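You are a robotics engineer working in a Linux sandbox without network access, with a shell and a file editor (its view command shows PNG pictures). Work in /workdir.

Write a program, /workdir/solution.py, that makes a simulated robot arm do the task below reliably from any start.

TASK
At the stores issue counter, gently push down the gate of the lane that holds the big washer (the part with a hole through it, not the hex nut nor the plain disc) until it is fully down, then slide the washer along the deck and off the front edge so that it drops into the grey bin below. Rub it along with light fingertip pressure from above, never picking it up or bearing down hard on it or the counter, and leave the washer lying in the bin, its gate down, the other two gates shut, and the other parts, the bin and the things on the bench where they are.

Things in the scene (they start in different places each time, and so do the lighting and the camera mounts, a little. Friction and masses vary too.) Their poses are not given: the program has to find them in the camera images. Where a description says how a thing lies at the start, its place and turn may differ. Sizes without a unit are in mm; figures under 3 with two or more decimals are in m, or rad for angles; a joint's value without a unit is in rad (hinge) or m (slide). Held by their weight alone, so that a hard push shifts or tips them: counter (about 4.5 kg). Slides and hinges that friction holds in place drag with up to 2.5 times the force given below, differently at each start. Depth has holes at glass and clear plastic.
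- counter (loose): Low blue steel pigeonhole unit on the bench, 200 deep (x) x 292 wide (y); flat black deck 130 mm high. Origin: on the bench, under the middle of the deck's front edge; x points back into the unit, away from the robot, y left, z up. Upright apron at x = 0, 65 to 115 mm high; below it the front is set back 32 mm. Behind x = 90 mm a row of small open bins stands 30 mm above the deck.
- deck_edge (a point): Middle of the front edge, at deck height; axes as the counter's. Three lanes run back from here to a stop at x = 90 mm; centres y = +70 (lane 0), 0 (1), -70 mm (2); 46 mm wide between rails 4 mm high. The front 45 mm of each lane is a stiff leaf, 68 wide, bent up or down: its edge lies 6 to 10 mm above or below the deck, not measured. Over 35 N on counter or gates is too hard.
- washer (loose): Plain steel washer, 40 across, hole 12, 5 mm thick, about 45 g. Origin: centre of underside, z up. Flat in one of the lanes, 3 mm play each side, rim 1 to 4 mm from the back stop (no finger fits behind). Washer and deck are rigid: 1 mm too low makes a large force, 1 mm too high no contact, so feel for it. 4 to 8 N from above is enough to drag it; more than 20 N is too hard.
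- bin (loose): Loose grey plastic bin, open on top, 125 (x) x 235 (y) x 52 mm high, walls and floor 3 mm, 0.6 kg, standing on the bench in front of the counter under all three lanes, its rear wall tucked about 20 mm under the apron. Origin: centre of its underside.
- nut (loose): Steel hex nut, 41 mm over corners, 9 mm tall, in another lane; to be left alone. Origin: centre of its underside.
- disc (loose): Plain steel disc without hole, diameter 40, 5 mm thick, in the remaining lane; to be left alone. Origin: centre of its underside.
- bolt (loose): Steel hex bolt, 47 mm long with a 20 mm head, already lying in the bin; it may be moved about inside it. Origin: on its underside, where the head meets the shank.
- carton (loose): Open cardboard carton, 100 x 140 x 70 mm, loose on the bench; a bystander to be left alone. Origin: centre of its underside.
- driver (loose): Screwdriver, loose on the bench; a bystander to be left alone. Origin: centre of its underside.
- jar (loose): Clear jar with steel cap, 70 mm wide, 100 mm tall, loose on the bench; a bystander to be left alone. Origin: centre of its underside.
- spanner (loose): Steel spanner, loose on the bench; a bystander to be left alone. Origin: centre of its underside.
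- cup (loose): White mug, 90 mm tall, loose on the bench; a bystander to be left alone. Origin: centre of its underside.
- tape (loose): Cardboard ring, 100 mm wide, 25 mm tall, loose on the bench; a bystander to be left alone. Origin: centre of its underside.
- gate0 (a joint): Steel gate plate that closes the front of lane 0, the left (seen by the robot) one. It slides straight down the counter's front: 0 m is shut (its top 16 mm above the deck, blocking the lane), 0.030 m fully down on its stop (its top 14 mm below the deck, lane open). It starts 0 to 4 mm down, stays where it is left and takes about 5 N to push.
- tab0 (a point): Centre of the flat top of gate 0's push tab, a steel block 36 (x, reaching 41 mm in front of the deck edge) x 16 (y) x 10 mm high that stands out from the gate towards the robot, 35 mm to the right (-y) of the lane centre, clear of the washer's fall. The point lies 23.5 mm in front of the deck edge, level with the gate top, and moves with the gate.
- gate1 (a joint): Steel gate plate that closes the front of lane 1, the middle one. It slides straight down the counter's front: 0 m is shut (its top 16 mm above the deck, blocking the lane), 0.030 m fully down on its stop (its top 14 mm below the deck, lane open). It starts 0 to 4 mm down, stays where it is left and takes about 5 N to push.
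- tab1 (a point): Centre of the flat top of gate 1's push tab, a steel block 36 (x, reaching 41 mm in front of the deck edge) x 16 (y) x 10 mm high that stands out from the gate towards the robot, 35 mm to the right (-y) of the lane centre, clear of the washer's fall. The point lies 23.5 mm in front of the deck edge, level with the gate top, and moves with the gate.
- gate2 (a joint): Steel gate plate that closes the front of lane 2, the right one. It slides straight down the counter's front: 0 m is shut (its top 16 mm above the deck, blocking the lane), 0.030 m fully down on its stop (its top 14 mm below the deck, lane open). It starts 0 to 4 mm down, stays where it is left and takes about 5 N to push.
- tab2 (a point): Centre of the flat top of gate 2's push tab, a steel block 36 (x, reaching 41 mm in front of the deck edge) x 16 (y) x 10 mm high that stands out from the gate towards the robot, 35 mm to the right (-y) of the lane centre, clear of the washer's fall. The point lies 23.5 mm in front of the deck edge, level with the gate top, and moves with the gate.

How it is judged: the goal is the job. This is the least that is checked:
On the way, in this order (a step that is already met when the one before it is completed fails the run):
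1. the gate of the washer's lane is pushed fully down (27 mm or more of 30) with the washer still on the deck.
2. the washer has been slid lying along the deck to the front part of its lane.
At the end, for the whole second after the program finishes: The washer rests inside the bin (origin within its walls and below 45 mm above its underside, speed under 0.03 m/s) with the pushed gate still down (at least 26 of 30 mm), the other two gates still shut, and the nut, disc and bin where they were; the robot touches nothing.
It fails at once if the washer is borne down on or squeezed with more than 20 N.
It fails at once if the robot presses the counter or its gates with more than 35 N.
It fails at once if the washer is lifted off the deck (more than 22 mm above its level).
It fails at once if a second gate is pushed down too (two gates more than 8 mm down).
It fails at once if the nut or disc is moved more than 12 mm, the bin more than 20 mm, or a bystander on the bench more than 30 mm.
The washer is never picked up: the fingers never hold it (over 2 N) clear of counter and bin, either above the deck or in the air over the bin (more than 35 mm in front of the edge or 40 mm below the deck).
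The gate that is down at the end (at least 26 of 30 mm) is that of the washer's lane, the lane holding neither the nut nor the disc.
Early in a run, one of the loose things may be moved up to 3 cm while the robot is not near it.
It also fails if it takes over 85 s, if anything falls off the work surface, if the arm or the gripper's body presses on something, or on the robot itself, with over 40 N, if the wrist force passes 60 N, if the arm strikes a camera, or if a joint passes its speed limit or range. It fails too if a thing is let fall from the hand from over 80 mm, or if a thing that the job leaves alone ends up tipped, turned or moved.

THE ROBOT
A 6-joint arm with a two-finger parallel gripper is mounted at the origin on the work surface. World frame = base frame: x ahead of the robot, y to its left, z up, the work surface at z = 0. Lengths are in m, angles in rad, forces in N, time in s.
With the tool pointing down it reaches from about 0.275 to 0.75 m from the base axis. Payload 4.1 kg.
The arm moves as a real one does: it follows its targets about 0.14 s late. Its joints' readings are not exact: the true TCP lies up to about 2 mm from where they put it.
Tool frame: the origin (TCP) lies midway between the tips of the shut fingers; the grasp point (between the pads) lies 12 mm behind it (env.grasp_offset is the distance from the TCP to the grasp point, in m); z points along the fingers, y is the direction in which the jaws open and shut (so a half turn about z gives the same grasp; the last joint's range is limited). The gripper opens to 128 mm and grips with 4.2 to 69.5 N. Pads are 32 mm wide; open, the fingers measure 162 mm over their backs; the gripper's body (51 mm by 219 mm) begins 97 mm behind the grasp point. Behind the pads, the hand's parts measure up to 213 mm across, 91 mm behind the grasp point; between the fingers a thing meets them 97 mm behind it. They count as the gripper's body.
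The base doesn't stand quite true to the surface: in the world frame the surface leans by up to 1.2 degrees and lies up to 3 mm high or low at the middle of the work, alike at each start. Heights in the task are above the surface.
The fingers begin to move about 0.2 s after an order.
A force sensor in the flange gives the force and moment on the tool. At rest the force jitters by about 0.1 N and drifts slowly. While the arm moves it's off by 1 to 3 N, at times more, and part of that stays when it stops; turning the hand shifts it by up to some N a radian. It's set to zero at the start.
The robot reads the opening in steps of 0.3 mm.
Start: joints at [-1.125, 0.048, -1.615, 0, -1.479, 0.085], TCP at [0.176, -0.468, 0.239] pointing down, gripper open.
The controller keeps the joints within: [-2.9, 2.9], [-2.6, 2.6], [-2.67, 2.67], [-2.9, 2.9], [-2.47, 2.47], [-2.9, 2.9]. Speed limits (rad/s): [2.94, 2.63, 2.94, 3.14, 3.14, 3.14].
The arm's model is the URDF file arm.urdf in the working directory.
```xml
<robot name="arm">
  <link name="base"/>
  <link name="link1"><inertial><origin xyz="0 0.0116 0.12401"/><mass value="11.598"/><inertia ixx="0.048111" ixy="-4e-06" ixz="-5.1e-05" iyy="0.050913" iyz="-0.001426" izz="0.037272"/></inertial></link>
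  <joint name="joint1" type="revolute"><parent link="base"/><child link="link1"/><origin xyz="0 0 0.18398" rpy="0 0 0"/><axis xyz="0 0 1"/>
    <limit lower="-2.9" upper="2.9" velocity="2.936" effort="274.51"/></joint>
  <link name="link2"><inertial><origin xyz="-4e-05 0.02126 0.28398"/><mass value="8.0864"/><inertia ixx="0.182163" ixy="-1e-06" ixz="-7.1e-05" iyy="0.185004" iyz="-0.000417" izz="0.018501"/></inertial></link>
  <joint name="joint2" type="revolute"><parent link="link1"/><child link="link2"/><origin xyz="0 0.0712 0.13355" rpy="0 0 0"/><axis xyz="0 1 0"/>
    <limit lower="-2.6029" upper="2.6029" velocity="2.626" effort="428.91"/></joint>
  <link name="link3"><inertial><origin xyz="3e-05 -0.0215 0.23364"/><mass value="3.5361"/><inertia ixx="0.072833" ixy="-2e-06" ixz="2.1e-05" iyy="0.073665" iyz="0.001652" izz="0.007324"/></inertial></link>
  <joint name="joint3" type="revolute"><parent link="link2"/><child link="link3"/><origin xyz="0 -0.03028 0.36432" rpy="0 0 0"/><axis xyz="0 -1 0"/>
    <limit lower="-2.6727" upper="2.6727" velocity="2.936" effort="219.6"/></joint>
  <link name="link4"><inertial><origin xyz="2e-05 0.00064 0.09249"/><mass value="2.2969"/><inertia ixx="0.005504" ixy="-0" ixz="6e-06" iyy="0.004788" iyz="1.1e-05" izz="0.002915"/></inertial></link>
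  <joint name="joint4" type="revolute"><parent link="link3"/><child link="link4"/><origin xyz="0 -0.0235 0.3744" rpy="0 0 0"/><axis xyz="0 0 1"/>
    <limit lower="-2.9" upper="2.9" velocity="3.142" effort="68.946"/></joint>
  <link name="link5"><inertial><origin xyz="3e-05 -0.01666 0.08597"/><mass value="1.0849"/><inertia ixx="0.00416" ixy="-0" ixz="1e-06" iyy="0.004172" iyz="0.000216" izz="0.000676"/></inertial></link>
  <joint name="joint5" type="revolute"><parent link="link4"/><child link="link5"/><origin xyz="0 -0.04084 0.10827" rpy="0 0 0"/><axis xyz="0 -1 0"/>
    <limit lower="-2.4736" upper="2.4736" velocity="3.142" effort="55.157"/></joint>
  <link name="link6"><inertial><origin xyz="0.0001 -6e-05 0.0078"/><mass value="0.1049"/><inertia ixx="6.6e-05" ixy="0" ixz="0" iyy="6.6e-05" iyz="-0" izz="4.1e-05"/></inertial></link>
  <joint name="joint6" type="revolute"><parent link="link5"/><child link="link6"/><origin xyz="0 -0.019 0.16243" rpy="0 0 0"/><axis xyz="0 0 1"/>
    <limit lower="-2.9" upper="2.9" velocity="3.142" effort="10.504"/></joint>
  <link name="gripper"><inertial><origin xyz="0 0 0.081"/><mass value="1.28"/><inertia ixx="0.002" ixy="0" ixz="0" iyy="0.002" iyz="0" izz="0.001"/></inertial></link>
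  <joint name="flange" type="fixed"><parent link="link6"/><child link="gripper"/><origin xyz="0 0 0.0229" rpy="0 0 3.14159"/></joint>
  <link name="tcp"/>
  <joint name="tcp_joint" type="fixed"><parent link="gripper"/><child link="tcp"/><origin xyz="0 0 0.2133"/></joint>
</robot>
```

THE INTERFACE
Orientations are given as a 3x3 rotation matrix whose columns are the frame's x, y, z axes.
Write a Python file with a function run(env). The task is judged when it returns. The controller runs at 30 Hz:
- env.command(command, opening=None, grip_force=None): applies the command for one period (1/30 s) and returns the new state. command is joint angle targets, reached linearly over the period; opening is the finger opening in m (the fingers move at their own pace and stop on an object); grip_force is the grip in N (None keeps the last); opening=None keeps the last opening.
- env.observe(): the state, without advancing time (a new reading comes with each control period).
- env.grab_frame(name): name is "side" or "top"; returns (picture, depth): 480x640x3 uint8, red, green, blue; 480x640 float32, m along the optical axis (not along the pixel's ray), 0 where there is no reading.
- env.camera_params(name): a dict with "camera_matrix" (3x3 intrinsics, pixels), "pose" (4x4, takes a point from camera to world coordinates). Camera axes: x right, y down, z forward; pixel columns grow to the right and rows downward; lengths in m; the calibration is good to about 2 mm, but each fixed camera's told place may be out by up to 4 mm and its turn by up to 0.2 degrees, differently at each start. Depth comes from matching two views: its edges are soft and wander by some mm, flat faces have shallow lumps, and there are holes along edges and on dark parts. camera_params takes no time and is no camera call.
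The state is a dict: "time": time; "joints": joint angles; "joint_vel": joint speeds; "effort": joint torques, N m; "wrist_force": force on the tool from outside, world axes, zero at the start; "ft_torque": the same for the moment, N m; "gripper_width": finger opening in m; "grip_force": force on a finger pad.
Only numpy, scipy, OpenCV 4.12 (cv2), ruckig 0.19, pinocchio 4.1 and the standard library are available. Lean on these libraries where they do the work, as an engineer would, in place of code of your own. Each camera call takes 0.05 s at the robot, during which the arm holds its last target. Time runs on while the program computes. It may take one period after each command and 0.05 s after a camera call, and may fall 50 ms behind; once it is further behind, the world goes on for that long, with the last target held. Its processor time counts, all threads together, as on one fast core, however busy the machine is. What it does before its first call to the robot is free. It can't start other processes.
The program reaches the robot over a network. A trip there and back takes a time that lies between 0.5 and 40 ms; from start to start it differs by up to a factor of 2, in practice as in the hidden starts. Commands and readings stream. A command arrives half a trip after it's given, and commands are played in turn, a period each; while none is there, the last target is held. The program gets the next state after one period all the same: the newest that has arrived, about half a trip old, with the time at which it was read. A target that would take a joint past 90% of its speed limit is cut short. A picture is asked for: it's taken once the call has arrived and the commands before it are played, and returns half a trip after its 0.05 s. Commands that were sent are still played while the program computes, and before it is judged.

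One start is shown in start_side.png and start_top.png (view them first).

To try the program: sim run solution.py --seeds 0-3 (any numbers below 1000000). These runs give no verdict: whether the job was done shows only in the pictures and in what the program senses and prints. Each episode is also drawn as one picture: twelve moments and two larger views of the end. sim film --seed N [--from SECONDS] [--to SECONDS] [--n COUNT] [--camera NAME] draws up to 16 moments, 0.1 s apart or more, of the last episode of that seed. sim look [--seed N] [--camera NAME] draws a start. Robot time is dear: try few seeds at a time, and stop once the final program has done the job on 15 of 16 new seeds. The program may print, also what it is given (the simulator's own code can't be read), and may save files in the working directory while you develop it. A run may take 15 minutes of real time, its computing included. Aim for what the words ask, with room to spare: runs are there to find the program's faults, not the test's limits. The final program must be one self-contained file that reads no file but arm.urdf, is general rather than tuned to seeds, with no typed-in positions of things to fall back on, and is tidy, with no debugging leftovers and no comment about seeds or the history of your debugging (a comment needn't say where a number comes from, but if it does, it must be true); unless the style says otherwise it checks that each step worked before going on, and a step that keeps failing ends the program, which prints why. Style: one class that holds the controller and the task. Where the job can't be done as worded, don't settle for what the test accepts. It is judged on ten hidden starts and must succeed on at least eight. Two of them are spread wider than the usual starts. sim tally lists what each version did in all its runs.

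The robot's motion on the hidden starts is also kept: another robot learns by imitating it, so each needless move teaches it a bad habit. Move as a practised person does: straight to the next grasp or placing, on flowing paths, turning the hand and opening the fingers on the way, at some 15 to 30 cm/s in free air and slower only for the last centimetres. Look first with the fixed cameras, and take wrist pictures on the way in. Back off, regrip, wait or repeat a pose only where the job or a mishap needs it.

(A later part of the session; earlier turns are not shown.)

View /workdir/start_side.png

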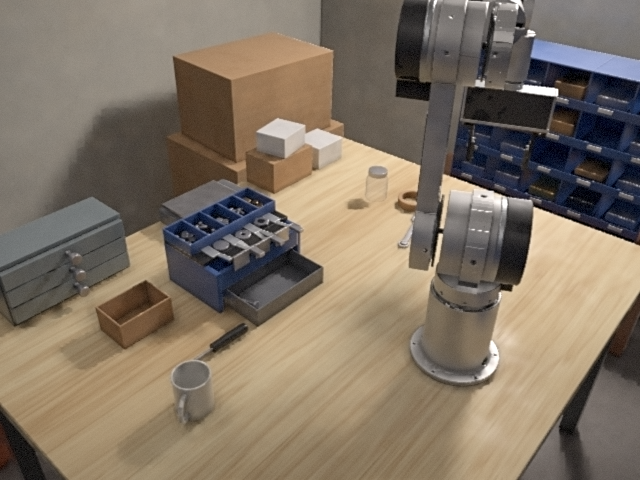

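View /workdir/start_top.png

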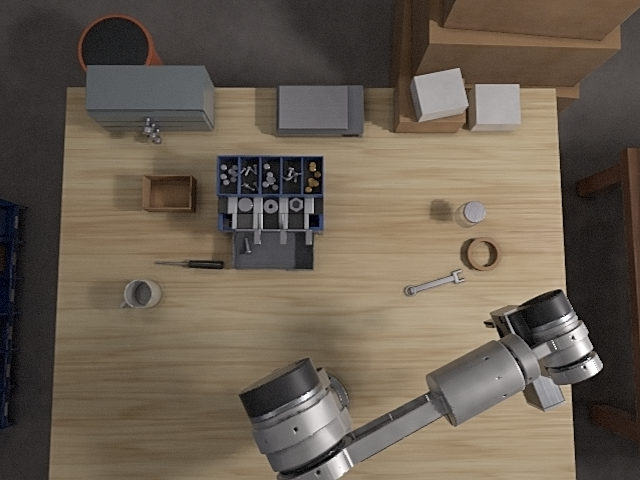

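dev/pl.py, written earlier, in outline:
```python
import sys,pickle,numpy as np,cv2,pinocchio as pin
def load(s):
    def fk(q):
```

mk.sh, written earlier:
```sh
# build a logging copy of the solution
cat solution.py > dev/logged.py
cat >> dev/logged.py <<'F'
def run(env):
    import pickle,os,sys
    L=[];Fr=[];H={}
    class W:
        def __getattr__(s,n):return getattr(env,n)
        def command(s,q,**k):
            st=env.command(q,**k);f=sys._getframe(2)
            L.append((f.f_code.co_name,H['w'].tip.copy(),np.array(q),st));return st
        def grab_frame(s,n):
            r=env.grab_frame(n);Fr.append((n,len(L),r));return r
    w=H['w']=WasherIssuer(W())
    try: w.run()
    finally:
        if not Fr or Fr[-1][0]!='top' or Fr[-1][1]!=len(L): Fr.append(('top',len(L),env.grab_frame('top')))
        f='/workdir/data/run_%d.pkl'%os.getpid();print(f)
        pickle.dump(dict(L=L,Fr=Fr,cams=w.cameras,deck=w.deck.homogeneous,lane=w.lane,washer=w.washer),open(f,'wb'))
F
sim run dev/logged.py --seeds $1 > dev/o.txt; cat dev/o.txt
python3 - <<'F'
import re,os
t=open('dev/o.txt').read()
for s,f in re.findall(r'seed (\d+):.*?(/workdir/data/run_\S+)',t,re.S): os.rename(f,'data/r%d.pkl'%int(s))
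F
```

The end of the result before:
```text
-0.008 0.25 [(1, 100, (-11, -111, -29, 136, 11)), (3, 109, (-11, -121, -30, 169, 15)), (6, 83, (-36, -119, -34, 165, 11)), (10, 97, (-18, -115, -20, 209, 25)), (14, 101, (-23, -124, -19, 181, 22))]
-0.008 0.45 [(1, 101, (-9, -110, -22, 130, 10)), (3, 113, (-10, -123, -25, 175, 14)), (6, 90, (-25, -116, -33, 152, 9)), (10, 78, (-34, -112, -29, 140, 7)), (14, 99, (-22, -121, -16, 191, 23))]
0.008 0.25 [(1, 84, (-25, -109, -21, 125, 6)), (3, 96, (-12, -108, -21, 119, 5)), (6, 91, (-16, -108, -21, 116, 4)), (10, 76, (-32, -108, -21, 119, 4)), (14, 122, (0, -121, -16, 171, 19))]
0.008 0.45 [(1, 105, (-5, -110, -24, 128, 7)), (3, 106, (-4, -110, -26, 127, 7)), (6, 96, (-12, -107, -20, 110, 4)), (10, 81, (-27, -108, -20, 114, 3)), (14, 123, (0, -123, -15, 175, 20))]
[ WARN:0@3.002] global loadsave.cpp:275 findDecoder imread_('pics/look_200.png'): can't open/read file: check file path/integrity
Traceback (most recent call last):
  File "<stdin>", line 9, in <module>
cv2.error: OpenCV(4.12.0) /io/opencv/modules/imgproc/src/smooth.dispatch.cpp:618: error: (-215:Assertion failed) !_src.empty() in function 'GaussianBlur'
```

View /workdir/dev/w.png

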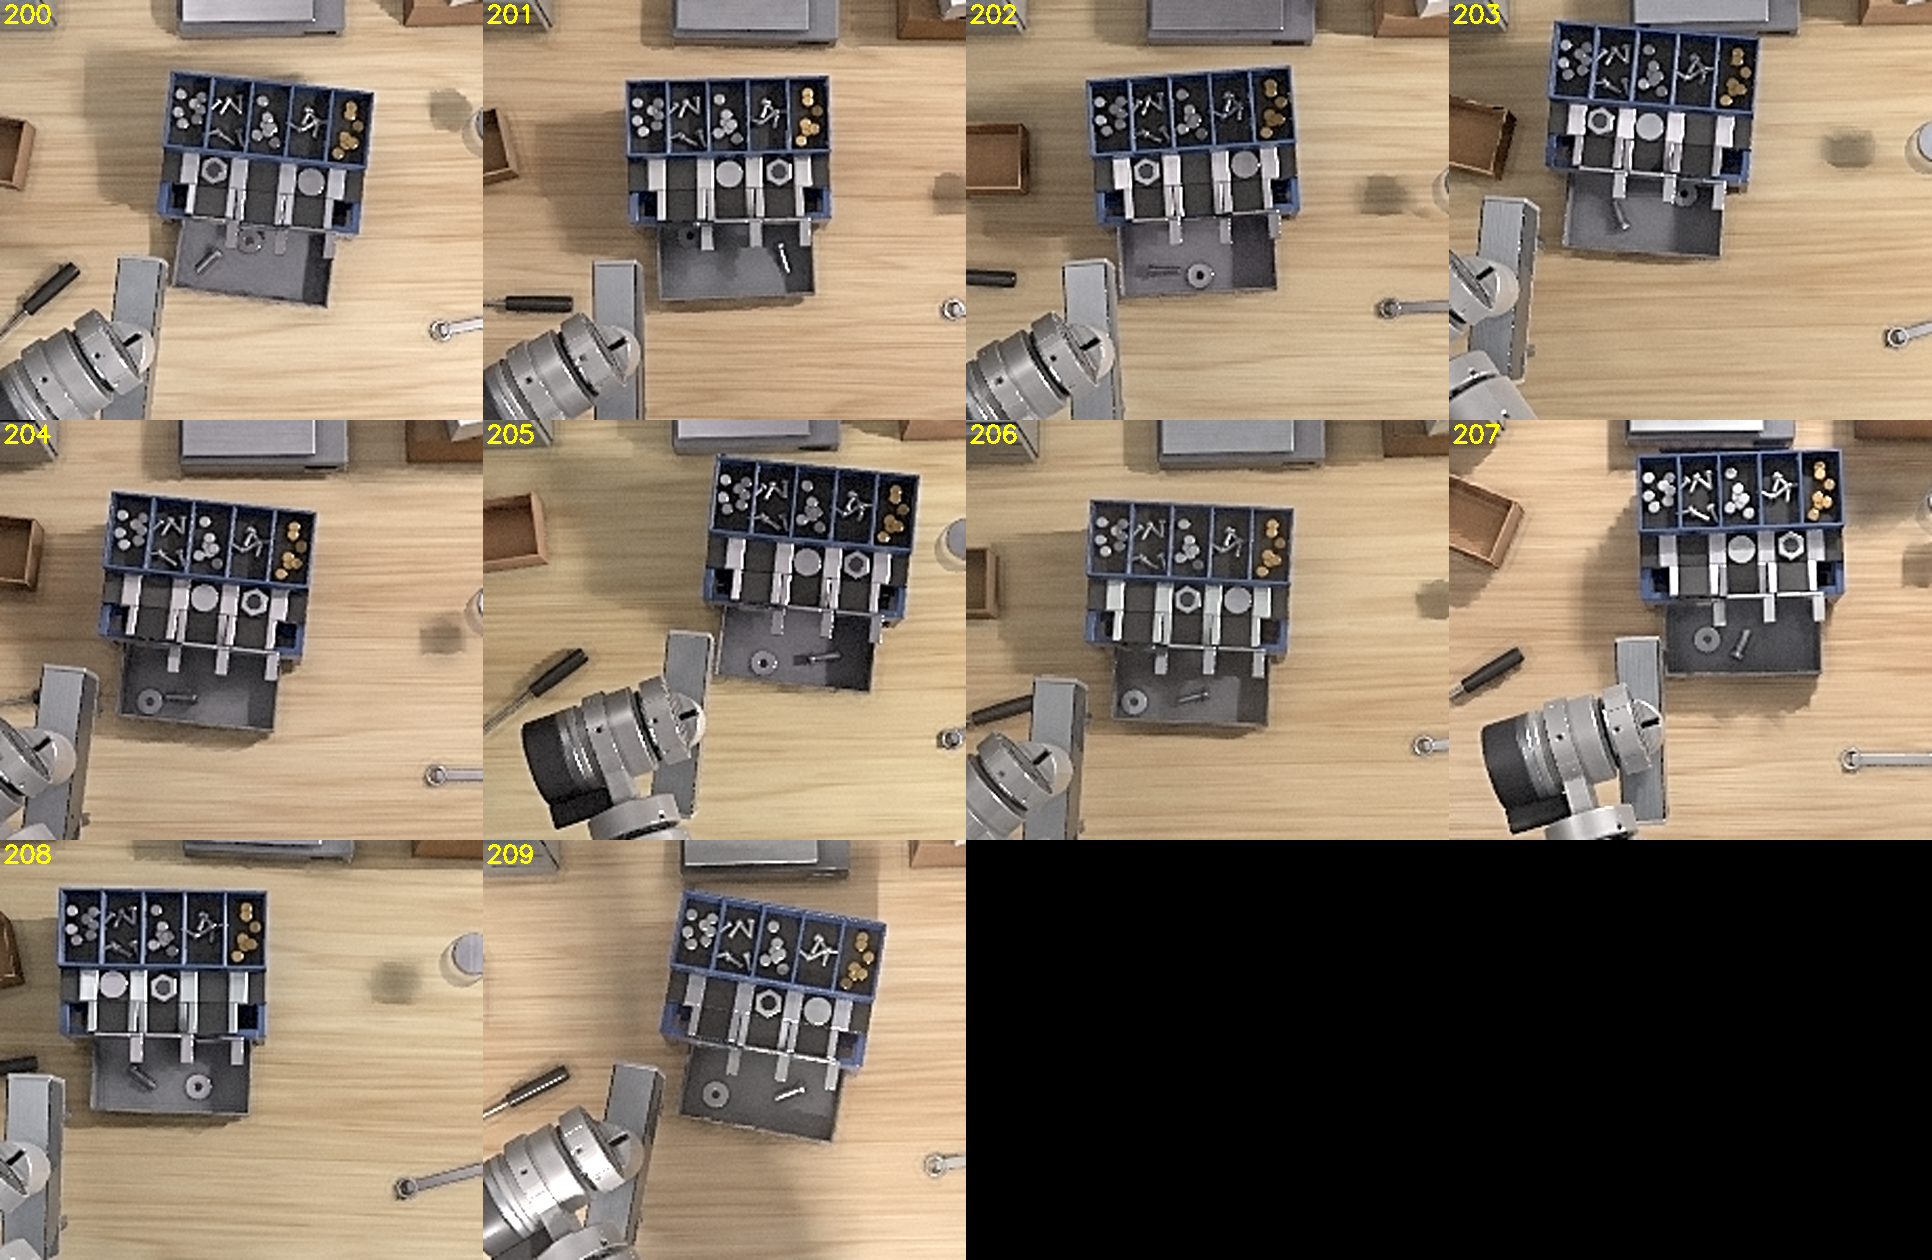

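```bash
cd /workdir; python3 - <<'E'
import sys;sys.path.insert(0,'dev');from pl import *
import re,subprocess
T=[]
for s in range(100,106):
    d=load(s);tops=[x[2][0] for x in d['Fr'] if x[0]=='top'];T.append(cv2.convertScaleAbs(cv2.absdiff(tops[0],tops[-1]),alpha=3)[100:340,80:560])
for s,f in re.findall(r'seed (\d+) drawn, picture: (\S+)',open('dev/o.txt').read()):
    o=subprocess.run(['sim','look','--seed',s,'--camera','top'],capture_output=True,text=True).stdout.split()[-1]
    a=cv2.imread(o);b=cv2.resize(cv2.imread(f)[675:1125,:600],(640,480),interpolation=cv2.INTER_CUBIC)
    T.append(cv2.convertScaleAbs(cv2.absdiff(cv2.GaussianBlur(a,(0,0),1),cv2.GaussianBlur(b,(0,0),1)),alpha=3)[100:340,80:560])
cv2.imwrite('dev/w.png',np.vstack([np.hstack(T[i:i+4]) for i in range(0,len(T),4)]))
E
bash dev/mk.sh 201 | grep -v -e drawn -e pkl; sim tally | tail -1; python3 dev/pl.py 201 16 21; cp dev/w.png dev/w2.png; python3 dev/sum.py 201
```

View /workdir/dev/w2.png

View /workdir/dev/v.png

```text
seed 201: ran (21.43 s, 0.07 s of it while the program computed)
  peaks (forces smoothed over 0.04 s; joint_speed as a share of its limit): {'wrist_N': 20.78, 'joint_speed': 0.33}
  printed:
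    Gate 0 is down on its stop.
    The washer has left the deck, but the camera cannot make it out in the bin.
1 run
version 10, dev/logged.py: 1 runs, on seeds 201; peak wrist force 21 N, highest fall 79 mm, largest shift of a thing to be left alone 0 mm
 201 lane0 T20.1 deckz -2.9 drag 10.8 pk 21.2 land 0.19 rubF 5.0..6.9 |Fy| 2.3 dz 7.0 lastx -10.7 lane 0.41 bin 0.40 (empty 0.40) [-69.  54.] pics 4
```

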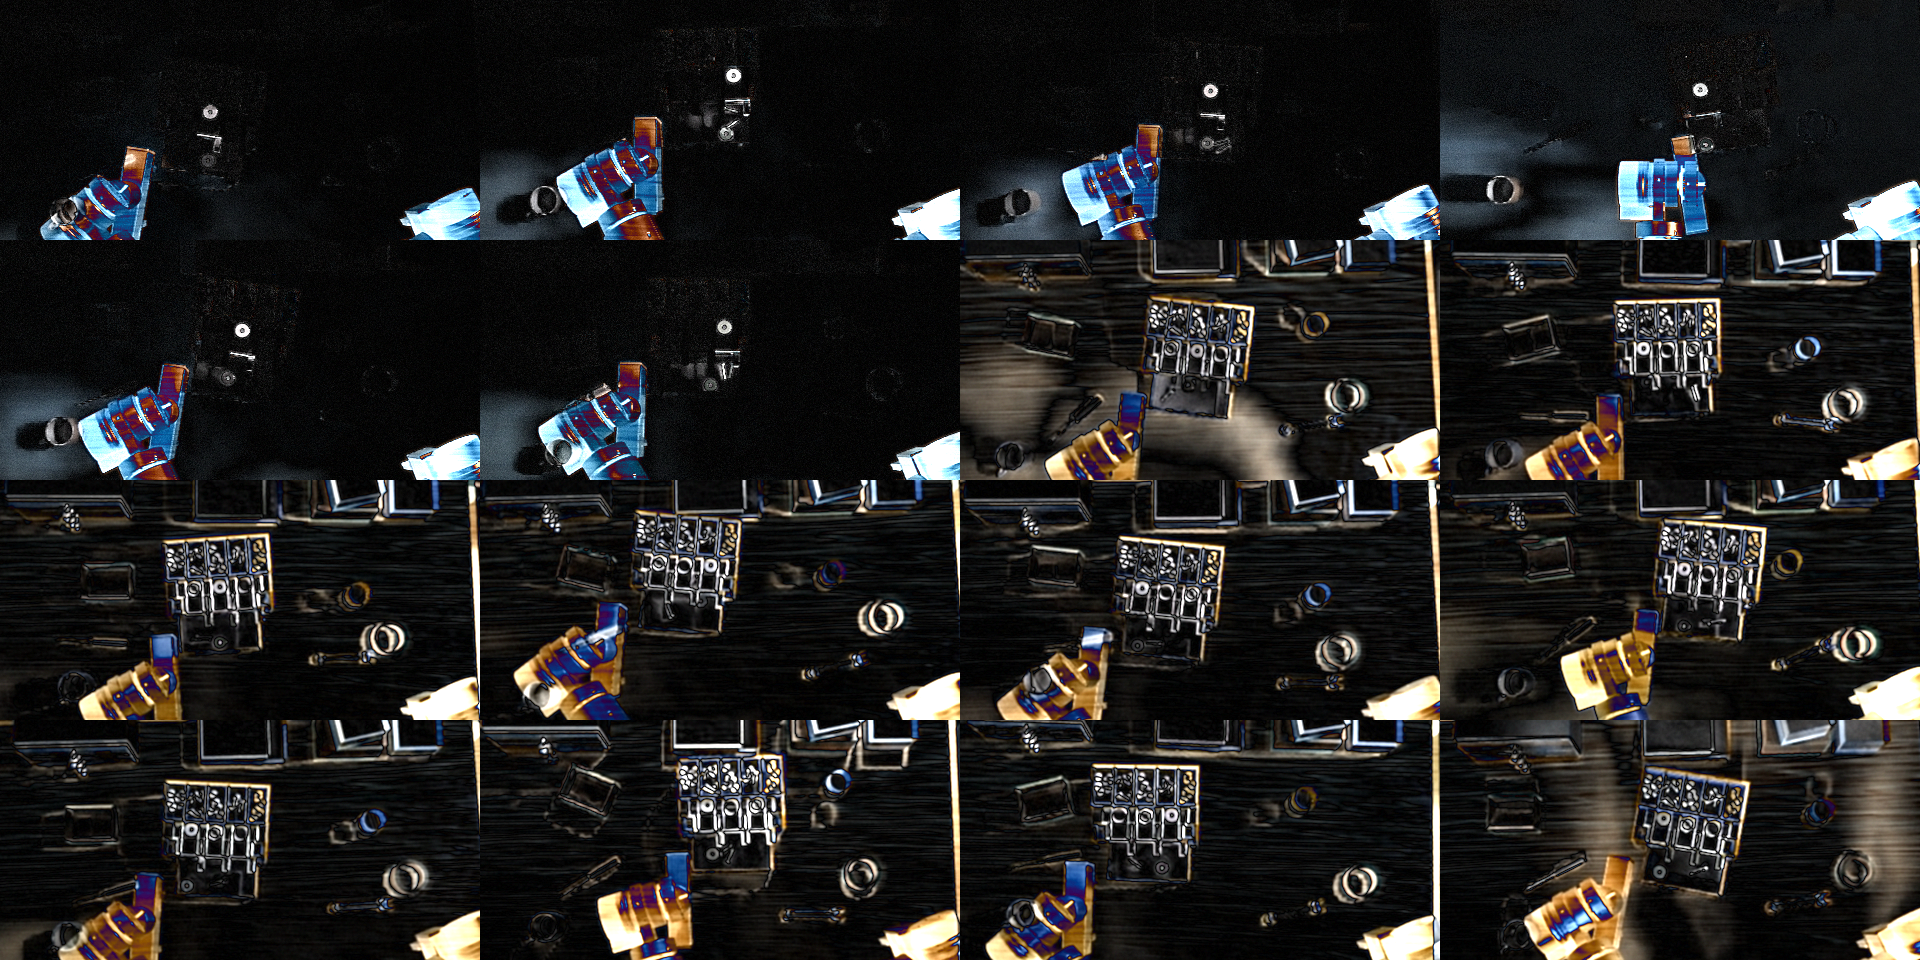

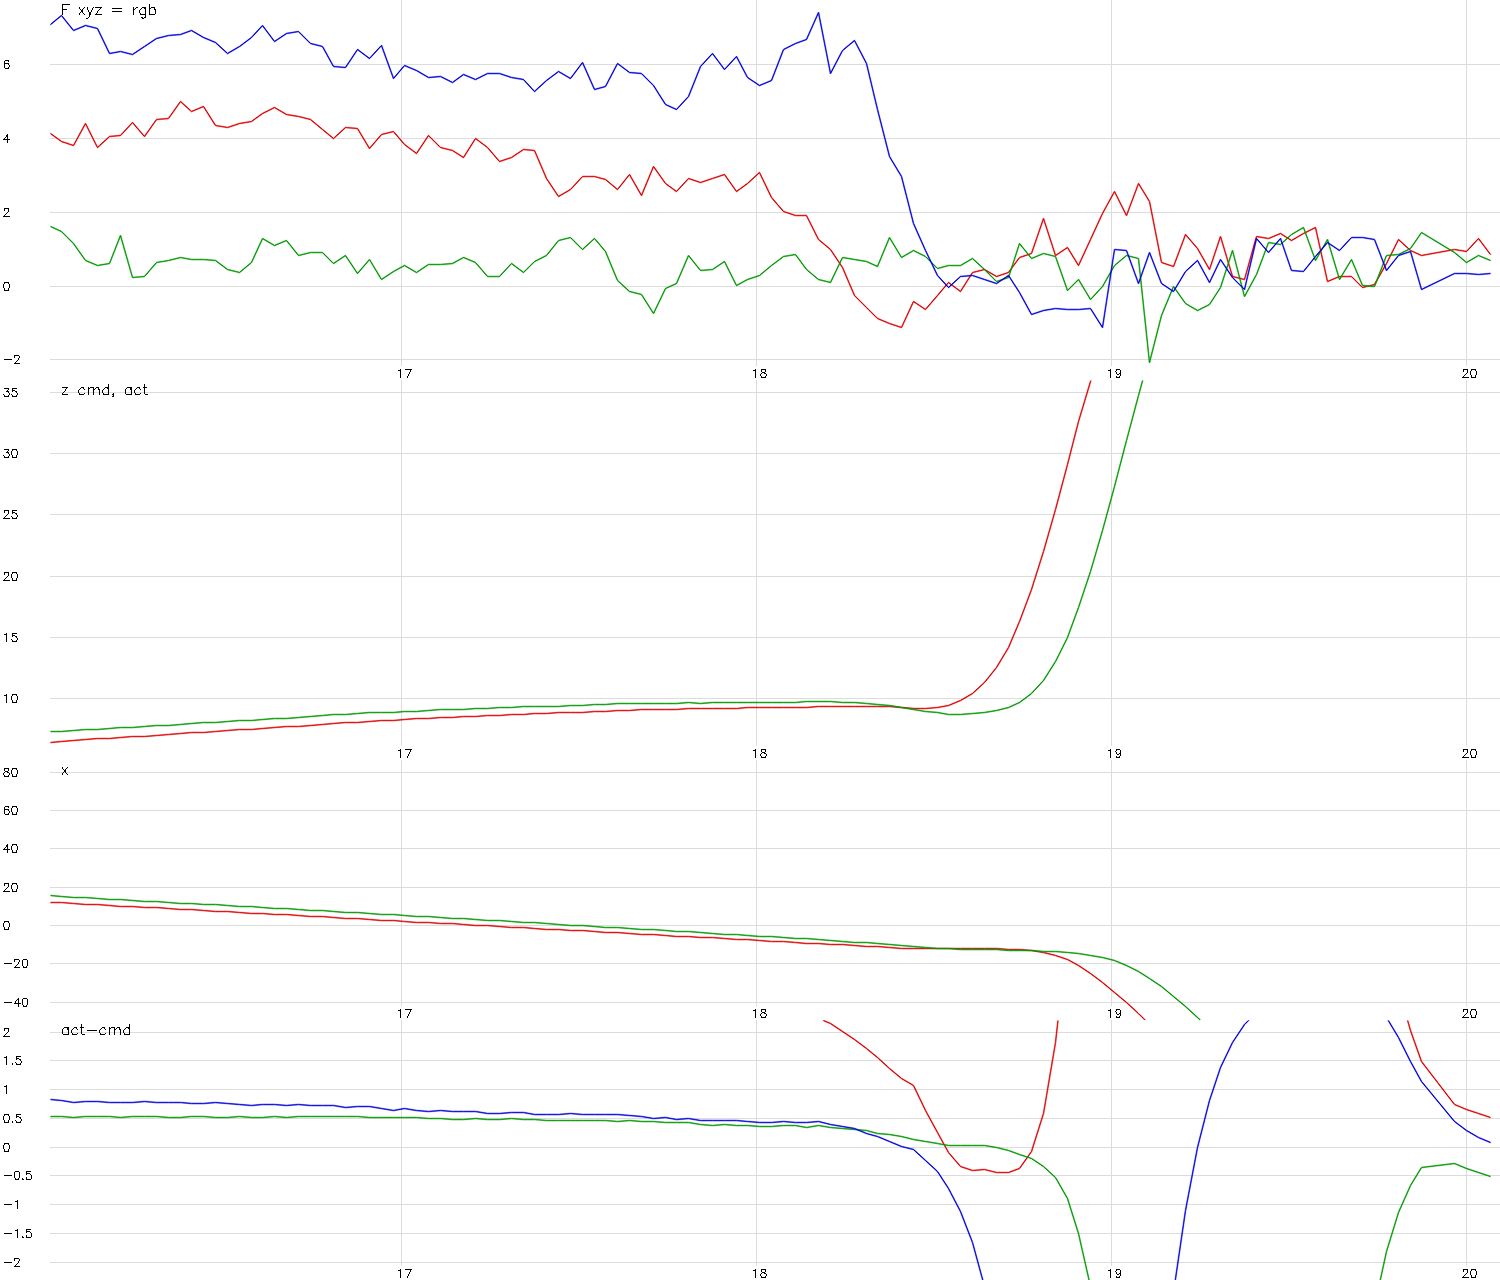

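```bash
cd /workdir; sed -i 's/^RELEASE_X = -12 \* MM .*/RELEASE_X = -7.5 * MM               # far enough for the washer to tip off, close enough to slide down the gate/' solution.py
for s in 201 200 4; do sed "s#^sim run#echo '\# $s' >> dev/logged.py; sim run#" dev/mk.sh > dev/mk2.sh; bash dev/mk2.sh $s | grep -v -e drawn -e pkl -e printed; done; sim tally | tail -3;  python3 dev/sum.py 201 200 4
```

View /workdir/dev/w.png

```text
seed 201: ran (20.93 s)
  peaks (forces smoothed over 0.04 s; joint_speed as a share of its limit): {'wrist_N': 20.8, 'joint_speed': 0.33}
    Gate 0 is down on its stop.
    The washer lies in the bin.
1 run
seed 200: ran (20.62 s)
  peaks (forces smoothed over 0.04 s; joint_speed as a share of its limit): {'wrist_N': 18.19, 'joint_speed': 0.38}
    Gate 1 is down on its stop.
    The washer lies in the bin.
1 run
seed 4: ran (20.72 s)
  peaks (forces smoothed over 0.04 s; joint_speed as a share of its limit): {'wrist_N': 14.38, 'joint_speed': 0.35}
    Gate 0 is down on its stop.
    The washer lies in the bin.
1 run
version 12, dev/logged.py: 1 runs, on seeds 200; peak wrist force 18 N, highest fall 68 mm, largest shift of a thing to be left alone 0 mm
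version 13, dev/logged.py: 1 runs, on seeds 4; peak wrist force 14 N, highest fall 69 mm, largest shift of a thing to be left alone 0 mm
The program as it stands hasn't run.
 201 lane0 T19.6 deckz -2.9 drag 10.8 pk 21.2 land 0.20 rubF 5.0..6.9 |Fy| 2.4 dz 7.4 lastx -5.3 lane 0.42 bin 0.81 (empty 0.40) [-11.  89.] pics 4
 200 lane1 T19.3 deckz -3.2 drag 7.2 pk 17.8 land 0.09 rubF 4.3..7.0 |Fy| 2.2 dz -7.7 lastx -6.6 lane 0.32 bin 0.57 (empty 0.38) [-51. -19.] pics 5
   4 lane0 T19.4 deckz -2.6 drag 5.5 pk 14.9 land 0.22 rubF 4.7..7.0 |Fy| 1.9 dz 6.6 lastx -5.6 lane 0.27 bin 0.85 (empty 0.37) [-79.  60.] pics 4
```

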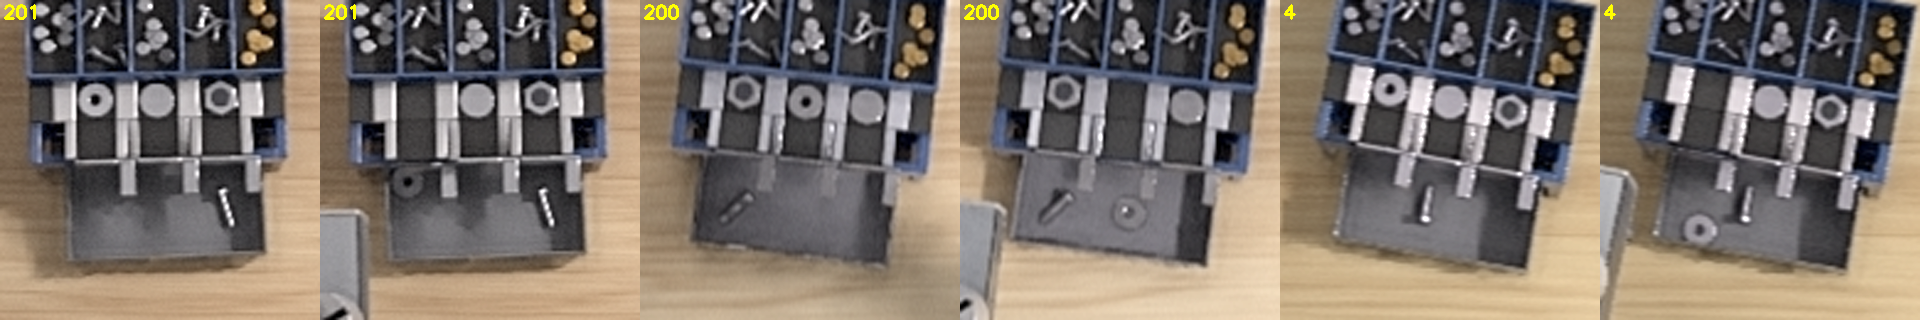

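```bash
cd /workdir; sim tally | tail -5
```

```text
version 10, dev/logged.py: 1 runs, on seeds 201; peak wrist force 21 N, highest fall 79 mm, largest shift of a thing to be left alone 0 mm
version 11, dev/logged.py: 1 runs, on seeds 201; peak wrist force 21 N, highest fall 70 mm, largest shift of a thing to be left alone 0 mm
version 12, dev/logged.py: 1 runs, on seeds 200; peak wrist force 18 N, highest fall 68 mm, largest shift of a thing to be left alone 0 mm
version 13, dev/logged.py: 1 runs, on seeds 4; peak wrist force 14 N, highest fall 69 mm, largest shift of a thing to be left alone 0 mm
The program as it stands hasn't run.
```

```bash
cd /workdir; sed -i "s/^RELEASE_X = .*/RELEASE_X = -9.5 * MM               # the washer tips off here, close to the counter's front/" solution.py
cat > dev/mont.py <<'E'
import re,cv2,numpy as np
T=[]
for s,f in re.findall(r'seed (\d+) drawn, picture: (\S+)',open('dev/o.txt').read()):
    i=cv2.imread(f);x=cv2.resize(i[790:990,170:400],None,fx=2.1,fy=2.1,interpolation=cv2.INTER_CUBIC);cv2.putText(x,s,(3,22),0,.8,(0,255,255),2);T.append(cv2.convertScaleAbs(x,alpha=1.3))
while len(T)%4:T.append(T[0]*0)
cv2.imwrite('dev/w.png',np.vstack([np.hstack(T[i:i+4]) for i in range(0,len(T),4)]))
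E
sim run solution.py --seeds 300-307 | tee dev/o.txt | grep -v -e drawn -e printed; python3 dev/mont.py; sim tally | tail -1
```

View /workdir/dev/w.png

```text
seed 300: ran (20.85 s, 0.06 s of it while the program computed)
  peaks (forces smoothed over 0.04 s; joint_speed as a share of its limit): {'wrist_N': 17.77, 'joint_speed': 0.35}
    Gate 1 is down on its stop.
    The washer has left the deck, but the camera cannot make it out in the bin.
seed 301: ran (21.05 s, 0.05 s of it while the program computed)
  peaks (forces smoothed over 0.04 s; joint_speed as a share of its limit): {'wrist_N': 16.93, 'joint_speed': 0.28}
    Gate 0 is down on its stop.
    The washer lies in the bin.
seed 302: ran (20.92 s)
  peaks (forces smoothed over 0.04 s; joint_speed as a share of its limit): {'wrist_N': 14.94, 'joint_speed': 0.33}
    Gate 2 is down on its stop.
    The washer has left the deck, but the camera cannot make it out in the bin.
seed 303: ran (21.6 s, 0.05 s of it while the program computed)
  peaks (forces smoothed over 0.04 s; joint_speed as a share of its limit): {'wrist_N': 15.82, 'joint_speed': 0.35}
    Gate 0 is down on its stop.
    The washer has left the deck, but the camera cannot make it out in the bin.
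seed 304: ran (20.99 s)
  peaks (forces smoothed over 0.04 s; joint_speed as a share of its limit): {'wrist_N': 15.07, 'joint_speed': 0.34}
    Gate 2 is down on its stop.
    The washer has left the deck, but the camera cannot make it out in the bin.
seed 305: ran (20.75 s)
  peaks (forces smoothed over 0.04 s; joint_speed as a share of its limit): {'wrist_N': 19.27, 'joint_speed': 0.32}
    Gate 2 is down on its stop.
    The washer lies in the bin.
seed 306: ran (21.18 s)
  peaks (forces smoothed over 0.04 s; joint_speed as a share of its limit): {'wrist_N': 20.02, 'joint_speed': 0.32}
    Gate 0 is down on its stop.
    The washer lies in the bin.
seed 307: ran (20.98 s)
  peaks (forces smoothed over 0.04 s; joint_speed as a share of its limit): {'wrist_N': 15.15, 'joint_speed': 0.35}
    Gate 0 is down on its stop.
    The washer has left the deck, but the camera cannot make it out in the bin.
8 run
version 14, solution.py as it stands: 8 runs, on seeds 300-307; peak wrist force 20 N, highest fall 75 mm, largest shift of a thing to be left alone 33 mm
```

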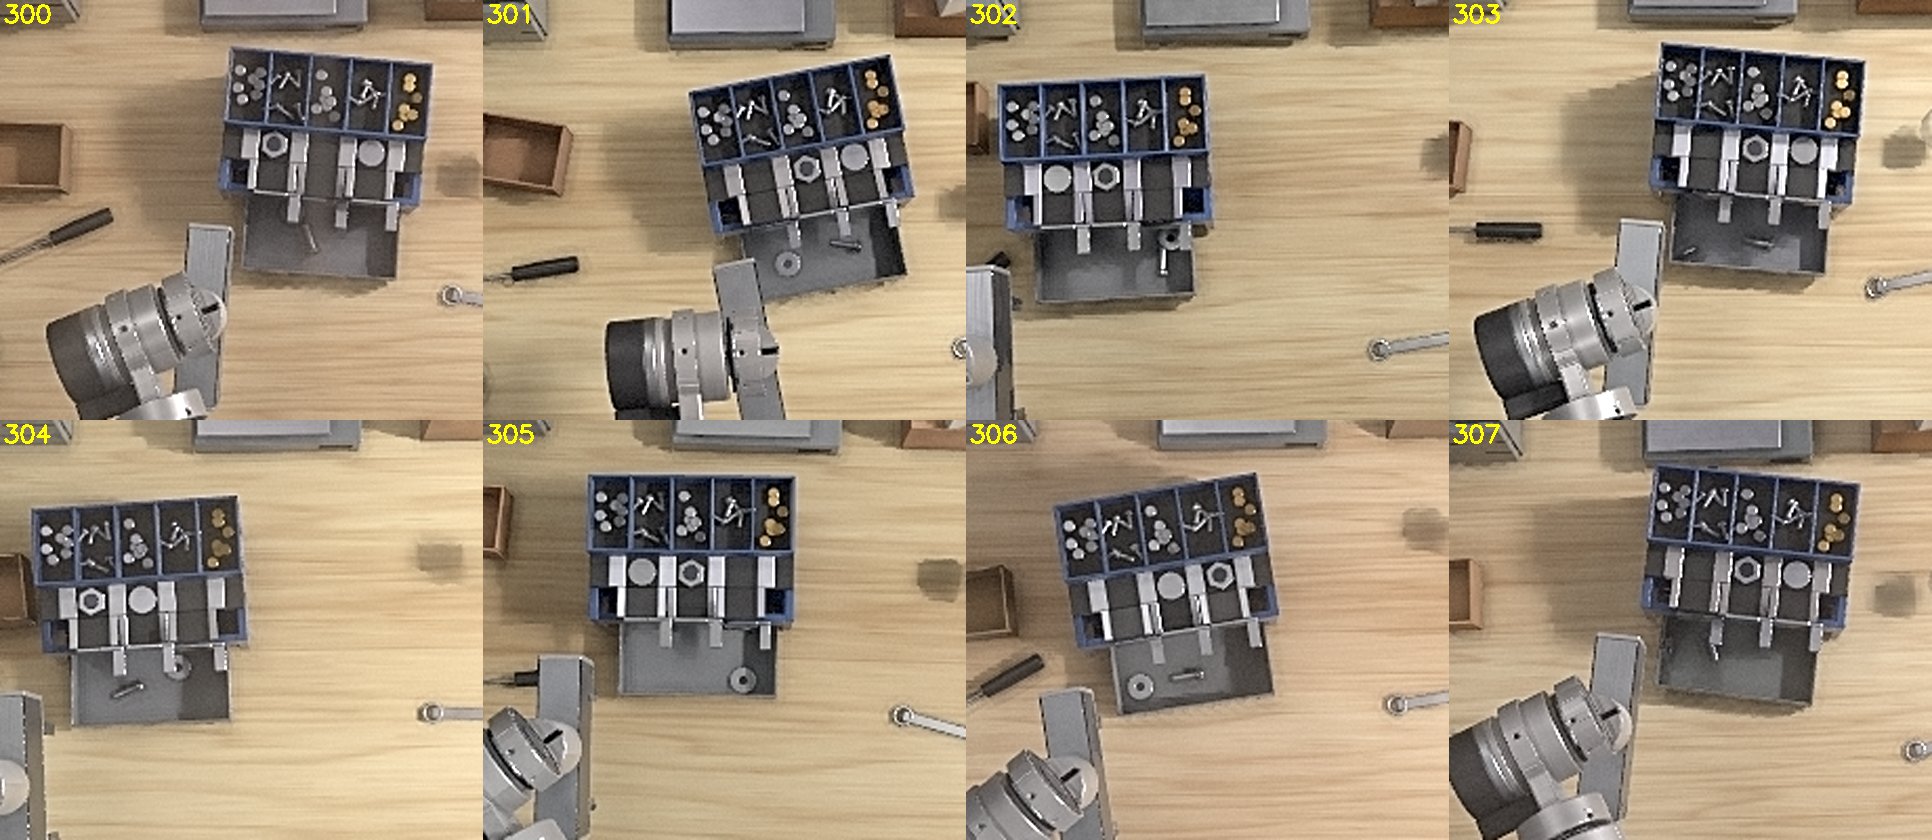

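```bash
cd /workdir; python3 - <<'E'
import re,cv2,numpy as np
F=dict(re.findall(r'seed (\d+) drawn, picture: (\S+)',open('dev/o.txt').read()));R=[]
for s,(cx,cy) in (('300',(322,902)),('303',(313,900)),('307',(308,902))):
    i=cv2.imread(F[s]);a=cv2.resize(i[cy-38:cy+38,cx-52:cx+52],(730,532),interpolation=cv2.INTER_CUBIC)
    b=cv2.resize(i[840:1000,810:1030],(730,532),interpolation=cv2.INTER_CUBIC);R.append(cv2.convertScaleAbs(np.hstack([a,b]),alpha=1.7))
cv2.imwrite('dev/w.png',np.vstack(R))
E
```

View /workdir/dev/w.png

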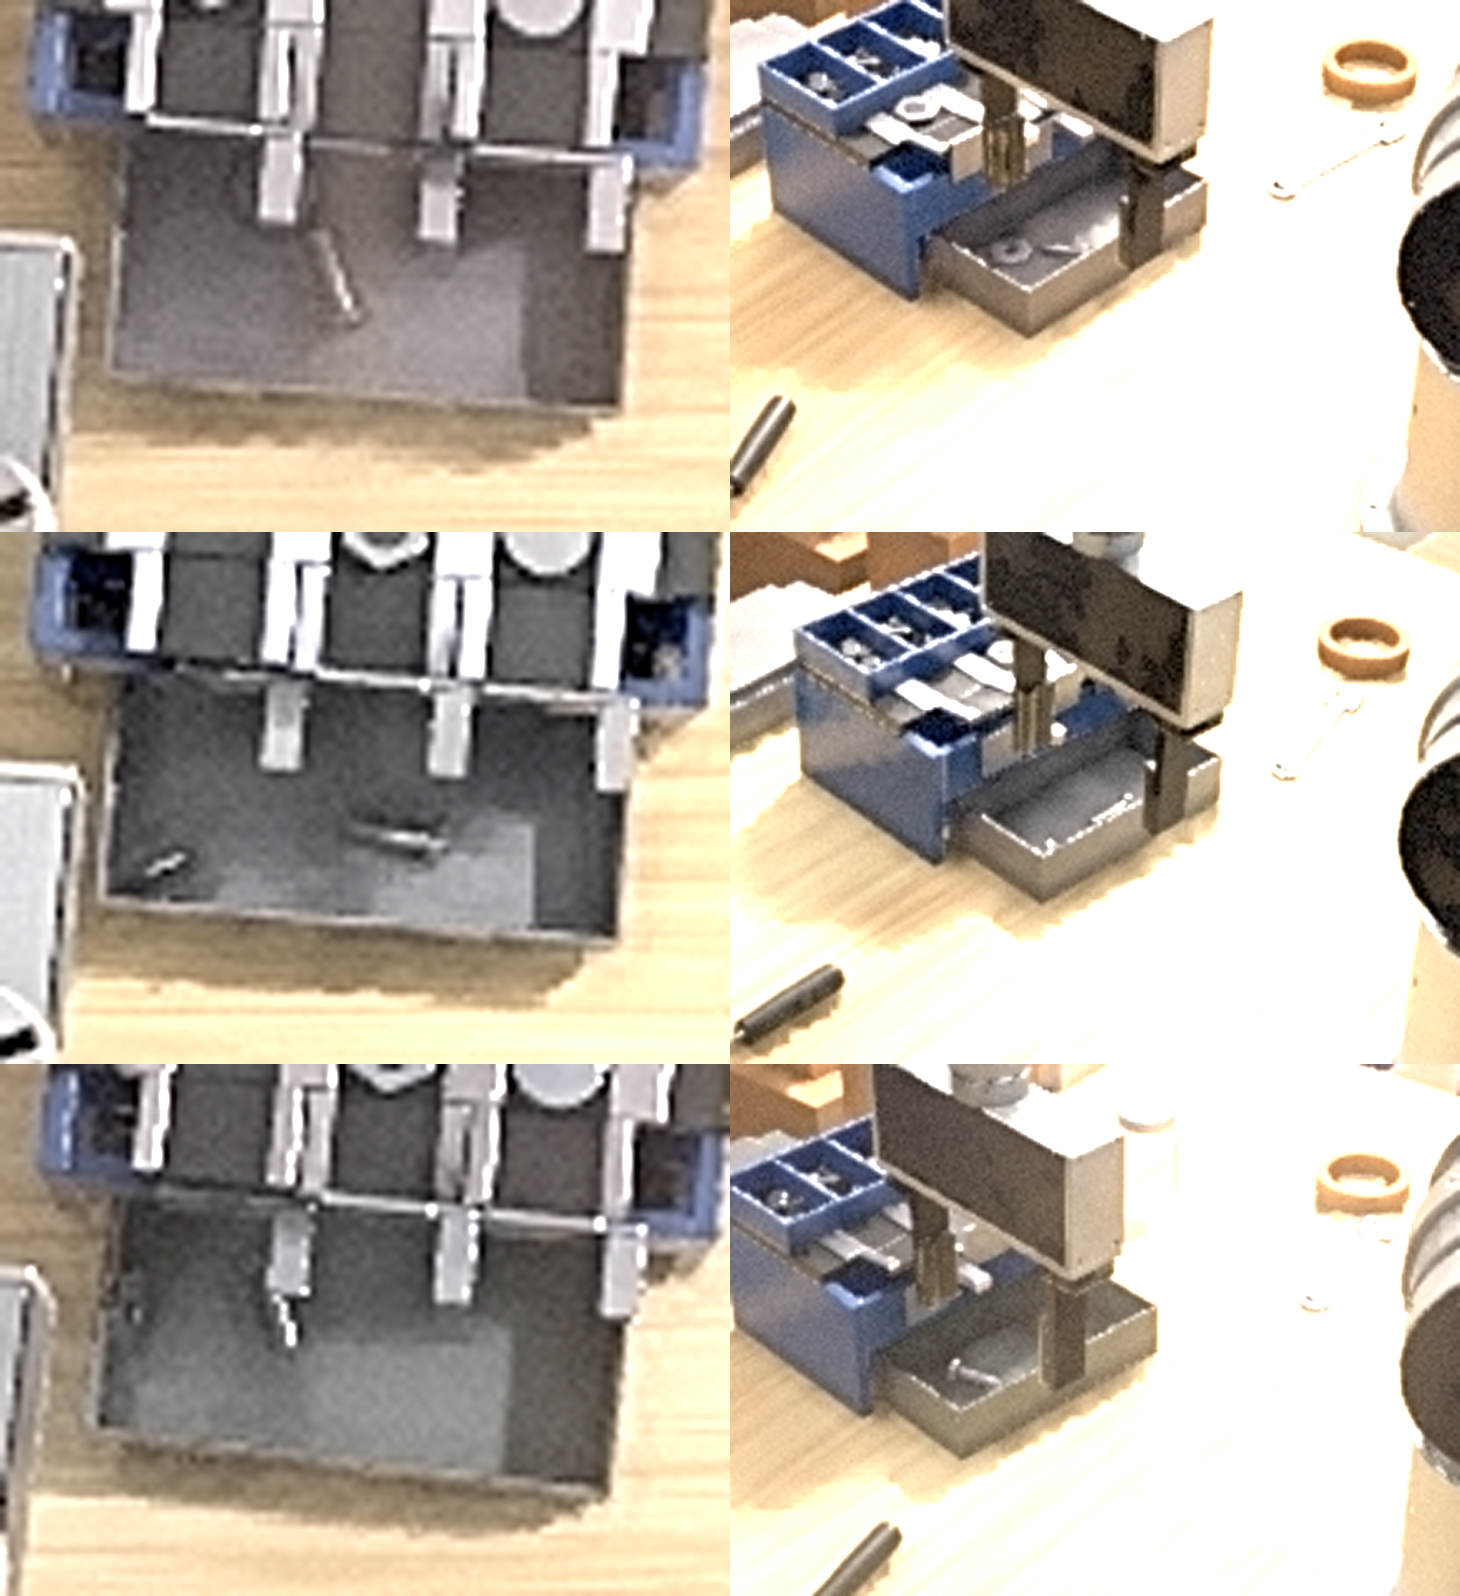

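```bash
cd /workdir; sed -i "s/^RELEASE_X = .*/RELEASE_X = -12 * MM                # the washer's centre is well past the edge here/" solution.py; sim tally | grep -n "as it stands"; sed -n 238,420p solution.py; rm -rf data dev __pycache__; ls
```

```text
8:version 9, solution.py as it stands: 10 runs, on seeds 200-209; peak wrist force 21 N, highest fall 79 mm, largest shift of a thing to be left alone 37 mm

    # ---------------------------------------------------------------- vision

    def top_picture(self):
        """Top view in which bare steel is bright and blue paint dark, and its depth."""
        colour, depth = self.env.grab_frame("top")
        return cv2.min(cv2.min(colour[..., 0], colour[..., 1]), colour[..., 2]).astype(np.float32), depth

    def fit_bench(self, name, depth):
        """Slope (dz/dx, dz/dy) of the bench in one camera's depth picture."""
        matrix, pose = self.cameras[name]["camera_matrix"], self.cameras[name]["pose"]
        v, u = np.mgrid[:depth.shape[0]:6, :depth.shape[1]:6]
        z = depth[v, u]
        points = (np.stack([u * z, v * z, z], -1)[z > 0] @ np.linalg.inv(matrix).T
                  @ pose[:3, :3].T + pose[:3, 3])
        points = points[(points[:, 0] > 0.1) & (np.hypot(points[:, 0], points[:, 1]) < 0.85)]
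        basis = np.c_[points[:, :2], np.ones(len(points))]
        plane = np.zeros(3)
        for tolerance in (0.03, 0.015, 0.01, 0.008):
            near = np.abs(basis @ plane - points[:, 2]) < tolerance
            plane = np.linalg.lstsq(basis[near], points[near, 2], rcond=None)[0]
        return plane[:2]

    def find_counter(self, picture):
        """Search the arm's working area for the rails, gates and tabs; True if found."""
        place, score = self.match_pattern(picture, self.deck_points, self.deck_look,
                                          (0.5, 0), (0.25, 0.4), np.arange(-0.72, 0.73, 0.06))
        if score < GOOD_MATCH:
            return False
        self.set_place(place)
        self.rack_look = self.sample(picture, self.rack_points, self.deck)
        return True

    def follow_counter(self):
        """Find the counter again by its rear bins, still in view from over the tab; True if it moved."""
        place, score = self.match_pattern(self.top_picture()[0], self.rack_points, self.rack_look,
                                          self.place[:2], (0.045, 0.045),
                                          self.place[2] + np.arange(-3, 4) * 0.06)
        if score < GOOD_MATCH:
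            raise Failure("lost sight of the counter")
        if np.linalg.norm(place[:2] - self.place[:2]) < 3 * MM and abs(place[2] - self.place[2]) < 0.02:
            return False
        self.set_place(place)
        return True

    def choose_lane(self, picture):
        """Pick the lane whose part looks more like the washer than the disc or nut; True if clear."""
        fits = [[self.match_part(picture, hole, (0.035, 0.072), (y - 4 * MM, y + 4 * MM), WASHER_TOP)
                 for hole in (WASHER_HOLE, 0, NUT_HOLE)] for y in LANE_Y]
        leads = [washer[0] - max(disc[0], nut[0]) for washer, disc, nut in fits]
        self.lane = int(np.argmax(leads))
        self.washer_x = fits[self.lane][0][1][0]
        return leads[self.lane] > 0.05

    def washer_in_lane(self, picture):
        """The washer's x if it is still in its lane or on its gate, else None."""
        y = LANE_Y[self.lane]
        score, spot = self.match_part(picture, WASHER_HOLE, (-0.01, 0.072), (y - 4 * MM, y + 4 * MM),
                                      WASHER_TOP)
        return spot[0] if score > GOOD_MATCH else None

    def match_part(self, picture, hole, x_range, y_range, z):
        """Correlation and (x, y) of the best fit of a round part with a hole of this size."""
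        radius = np.hypot(*np.mgrid[-22:23, -22:23]) * MM
        look = ((radius < PART_RADIUS) & (radius >= hole / 2)).astype(np.float32)
        points = self.grid(*(np.arange(low - 22 * MM, high + 22.5 * MM, MM)
                             for low, high in (x_range, y_range)), z)
        scores = cv2.matchTemplate(self.sample(picture, points, self.deck),
                                   cv2.GaussianBlur(look, (0, 0), 1.5), cv2.TM_CCOEFF_NORMED,
                                   mask=(radius < 22 * MM).astype(np.float32))
        _, score, _, (column, row) = cv2.minMaxLoc(scores)
        return score, points[row + 22, column + 22, :2]

    def match_pattern(self, picture, points, look, centre, span, yaws):
        """Counter place (x, y, yaw) at which a grid of points looks most as it should, and how well."""
        first, last = points[0, 0], points[-1, -1]
        cell = points[1, 0, 0] - first[0]
        area = self.grid(*(np.arange(first[i] - span[i], last[i] + span[i], cell) for i in (0, 1)),
                         points[..., 2].mean())
        best, place = -np.inf, None
        for yaw in yaws:
            frame = self.deck_frame(*centre, yaw)
            scores = cv2.matchTemplate(self.sample(picture, area, frame), look, cv2.TM_CCOEFF_NORMED)
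            _, score, _, (column, row) = cv2.minMaxLoc(scores)
            if score > best:
                shift = np.r_[(area[row, column] - first)[:2], 0]
                best, place = score, np.r_[frame.act(shift)[:2], yaw]

        def misfit(trial):
            seen = self.sample(picture, points, self.deck_frame(*trial))
            return -np.corrcoef(seen.ravel(), look.ravel())[0, 1]

        simplex = place + np.vstack([np.zeros(3), np.diag([2 * MM, 2 * MM, 0.02])])
        fit = minimize(misfit, place, method="Nelder-Mead",
                       options=dict(initial_simplex=simplex, xatol=5e-4, fatol=1e-3))
        return fit.x, -fit.fun

    def deck_pattern(self):
        """A 3 mm grid of points on the deck and how bright each looks from above (steel 1, black 0)."""
        points = self.grid(np.arange(-55, 88) + 0.5, np.arange(-124, 124) + 0.5, 4.0)     # in mm
        x, y = points[..., 0], points[..., 1]
        off_lane = np.abs((y + 35) % 70 - 35)
        rails = (x > 0) & (off_lane > 23) & (np.abs(y) < np.where(x > 45, 117, 104))
        tabs = (x > -41) & (x < -1) & (off_lane > 27) & (y > -113) & (y < 43)
        gates = (x > -5) & (x < -1) & (y > -113) & (y < 95)
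        parts = (np.hypot(x - 67.5, off_lane) < 20) & (np.abs(y) < 105)
        look = cv2.GaussianBlur(((rails | tabs | gates) + 0.7 * parts).astype(np.float32), (0, 0), 1.5)
        points[x < 0, 2] = 14
        return points[1::3, 1::3] * MM, look[1::3, 1::3].copy()

    def sample(self, picture, points, frame):
        """Brightness of a top picture at a grid of points given in a frame."""
        camera = self.cameras["top"]
        projection = camera["camera_matrix"] @ (np.linalg.inv(camera["pose"]) @ frame.homogeneous)[:3]
        rays = cv2.transform(points, projection)
        return cv2.remap(picture, (rays[..., :2] / rays[..., 2:]).astype(np.float32), None, cv2.INTER_CUBIC)

    @staticmethod
    def grid(x, y, z):
        return np.stack(np.broadcast_arrays(x[:, None], y[None, :], z), -1)

    def deck_frame(self, x, y, yaw):
        """Deck frame of a counter standing at this place on the leaning bench."""
        up = np.r_[-self.bench_slope, 1]
        up /= np.linalg.norm(up)
        left = np.cross(up, [np.cos(yaw), np.sin(yaw), 0])
        left /= np.linalg.norm(left)
        return pin.SE3(np.c_[np.cross(left, up), left, up], np.array([x, y, DECK_HEIGHT]))

    def set_place(self, place):
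        """Adopt a place for the counter, and restate the arm's last target in its frame."""
        self.place, self.deck = place, self.deck_frame(*place)
        self.tip, self.turn = self.finger_pose(self.q)

    # ---------------------------------------------------------------- motion

    def finger_pose(self, q):
        """Fingertip position and tool orientation at these joint angles."""
        pin.framesForwardKinematics(self.model, self.data, q)
        tool = self.deck.actInv(self.data.oMf[self.tcp])
        return tool.act(np.array([0, -FINGER_OFFSET, 0])), tool.rotation.copy()

    def felt_tip(self):
        return self.finger_pose(np.asarray(self.state["joints"]))[0]

    def tare(self):
        """Take the last few force readings, made in free air, as zero."""
        self.zero = self.deck.rotation[:, 2] @ np.mean(self.forces, axis=0)

    def pressing_force(self):
        return self.deck.rotation[:, 2] @ self.forces[-1] - self.zero

    def step(self, tip, turn=TOOL_IN_DECK):
        """Command one period of motion to a nearby fingertip pose."""
        goal = self.deck * pin.SE3(turn, tip + turn[:, 1] * FINGER_OFFSET)
        q = self.q
        for _ in range(3):
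            jacobian = pin.computeFrameJacobian(self.model, self.data, q, self.tcp, pin.LOCAL)
            pin.framesForwardKinematics(self.model, self.data, q)
            q = q + np.linalg.solve(jacobian, pin.log6(self.data.oMf[self.tcp].actInv(goal)).vector)
        if (np.any(np.abs(q) > self.model.upperPositionLimit - 0.02)
                or np.any(np.abs(q - self.q) > 0.85 * self.model.velocityLimit * DT)):
            raise Failure("the counter is out of the arm's reach")
        self.q, self.tip, self.turn = q, tip, turn
        self.state = self.env.command(q, opening=OPENING)
        self.forces.append(self.state["wrist_force"])

    def glide(self, corners, speed):
        """Sweep along a curve that rounds off the corners and ends at the last, turning on the way."""
        corners = np.vstack([self.tip, *corners])
        degree = min(3, len(corners) - 1)
        knots = np.r_[[0] * degree, np.linspace(0, 1, len(corners) - degree + 1), [1] * degree]
        curve = BSpline(knots, corners, degree)
        u = np.linspace(0, 1, 400)
        arc = np.r_[0, np.cumsum(np.linalg.norm(np.diff(curve(u), axis=0), axis=1))]

        move = InputParameter(1)
        move.target_position = [arc[-1]]
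        move.max_velocity, move.max_acceleration, move.max_jerk = [speed], [0.5], [1.6]
        profile = Trajectory(1)
        Ruckig(1).calculate(move, profile)

        start_turn = self.turn
arm.urdf
pics
solution.py
start_side.png
start_top.png
```

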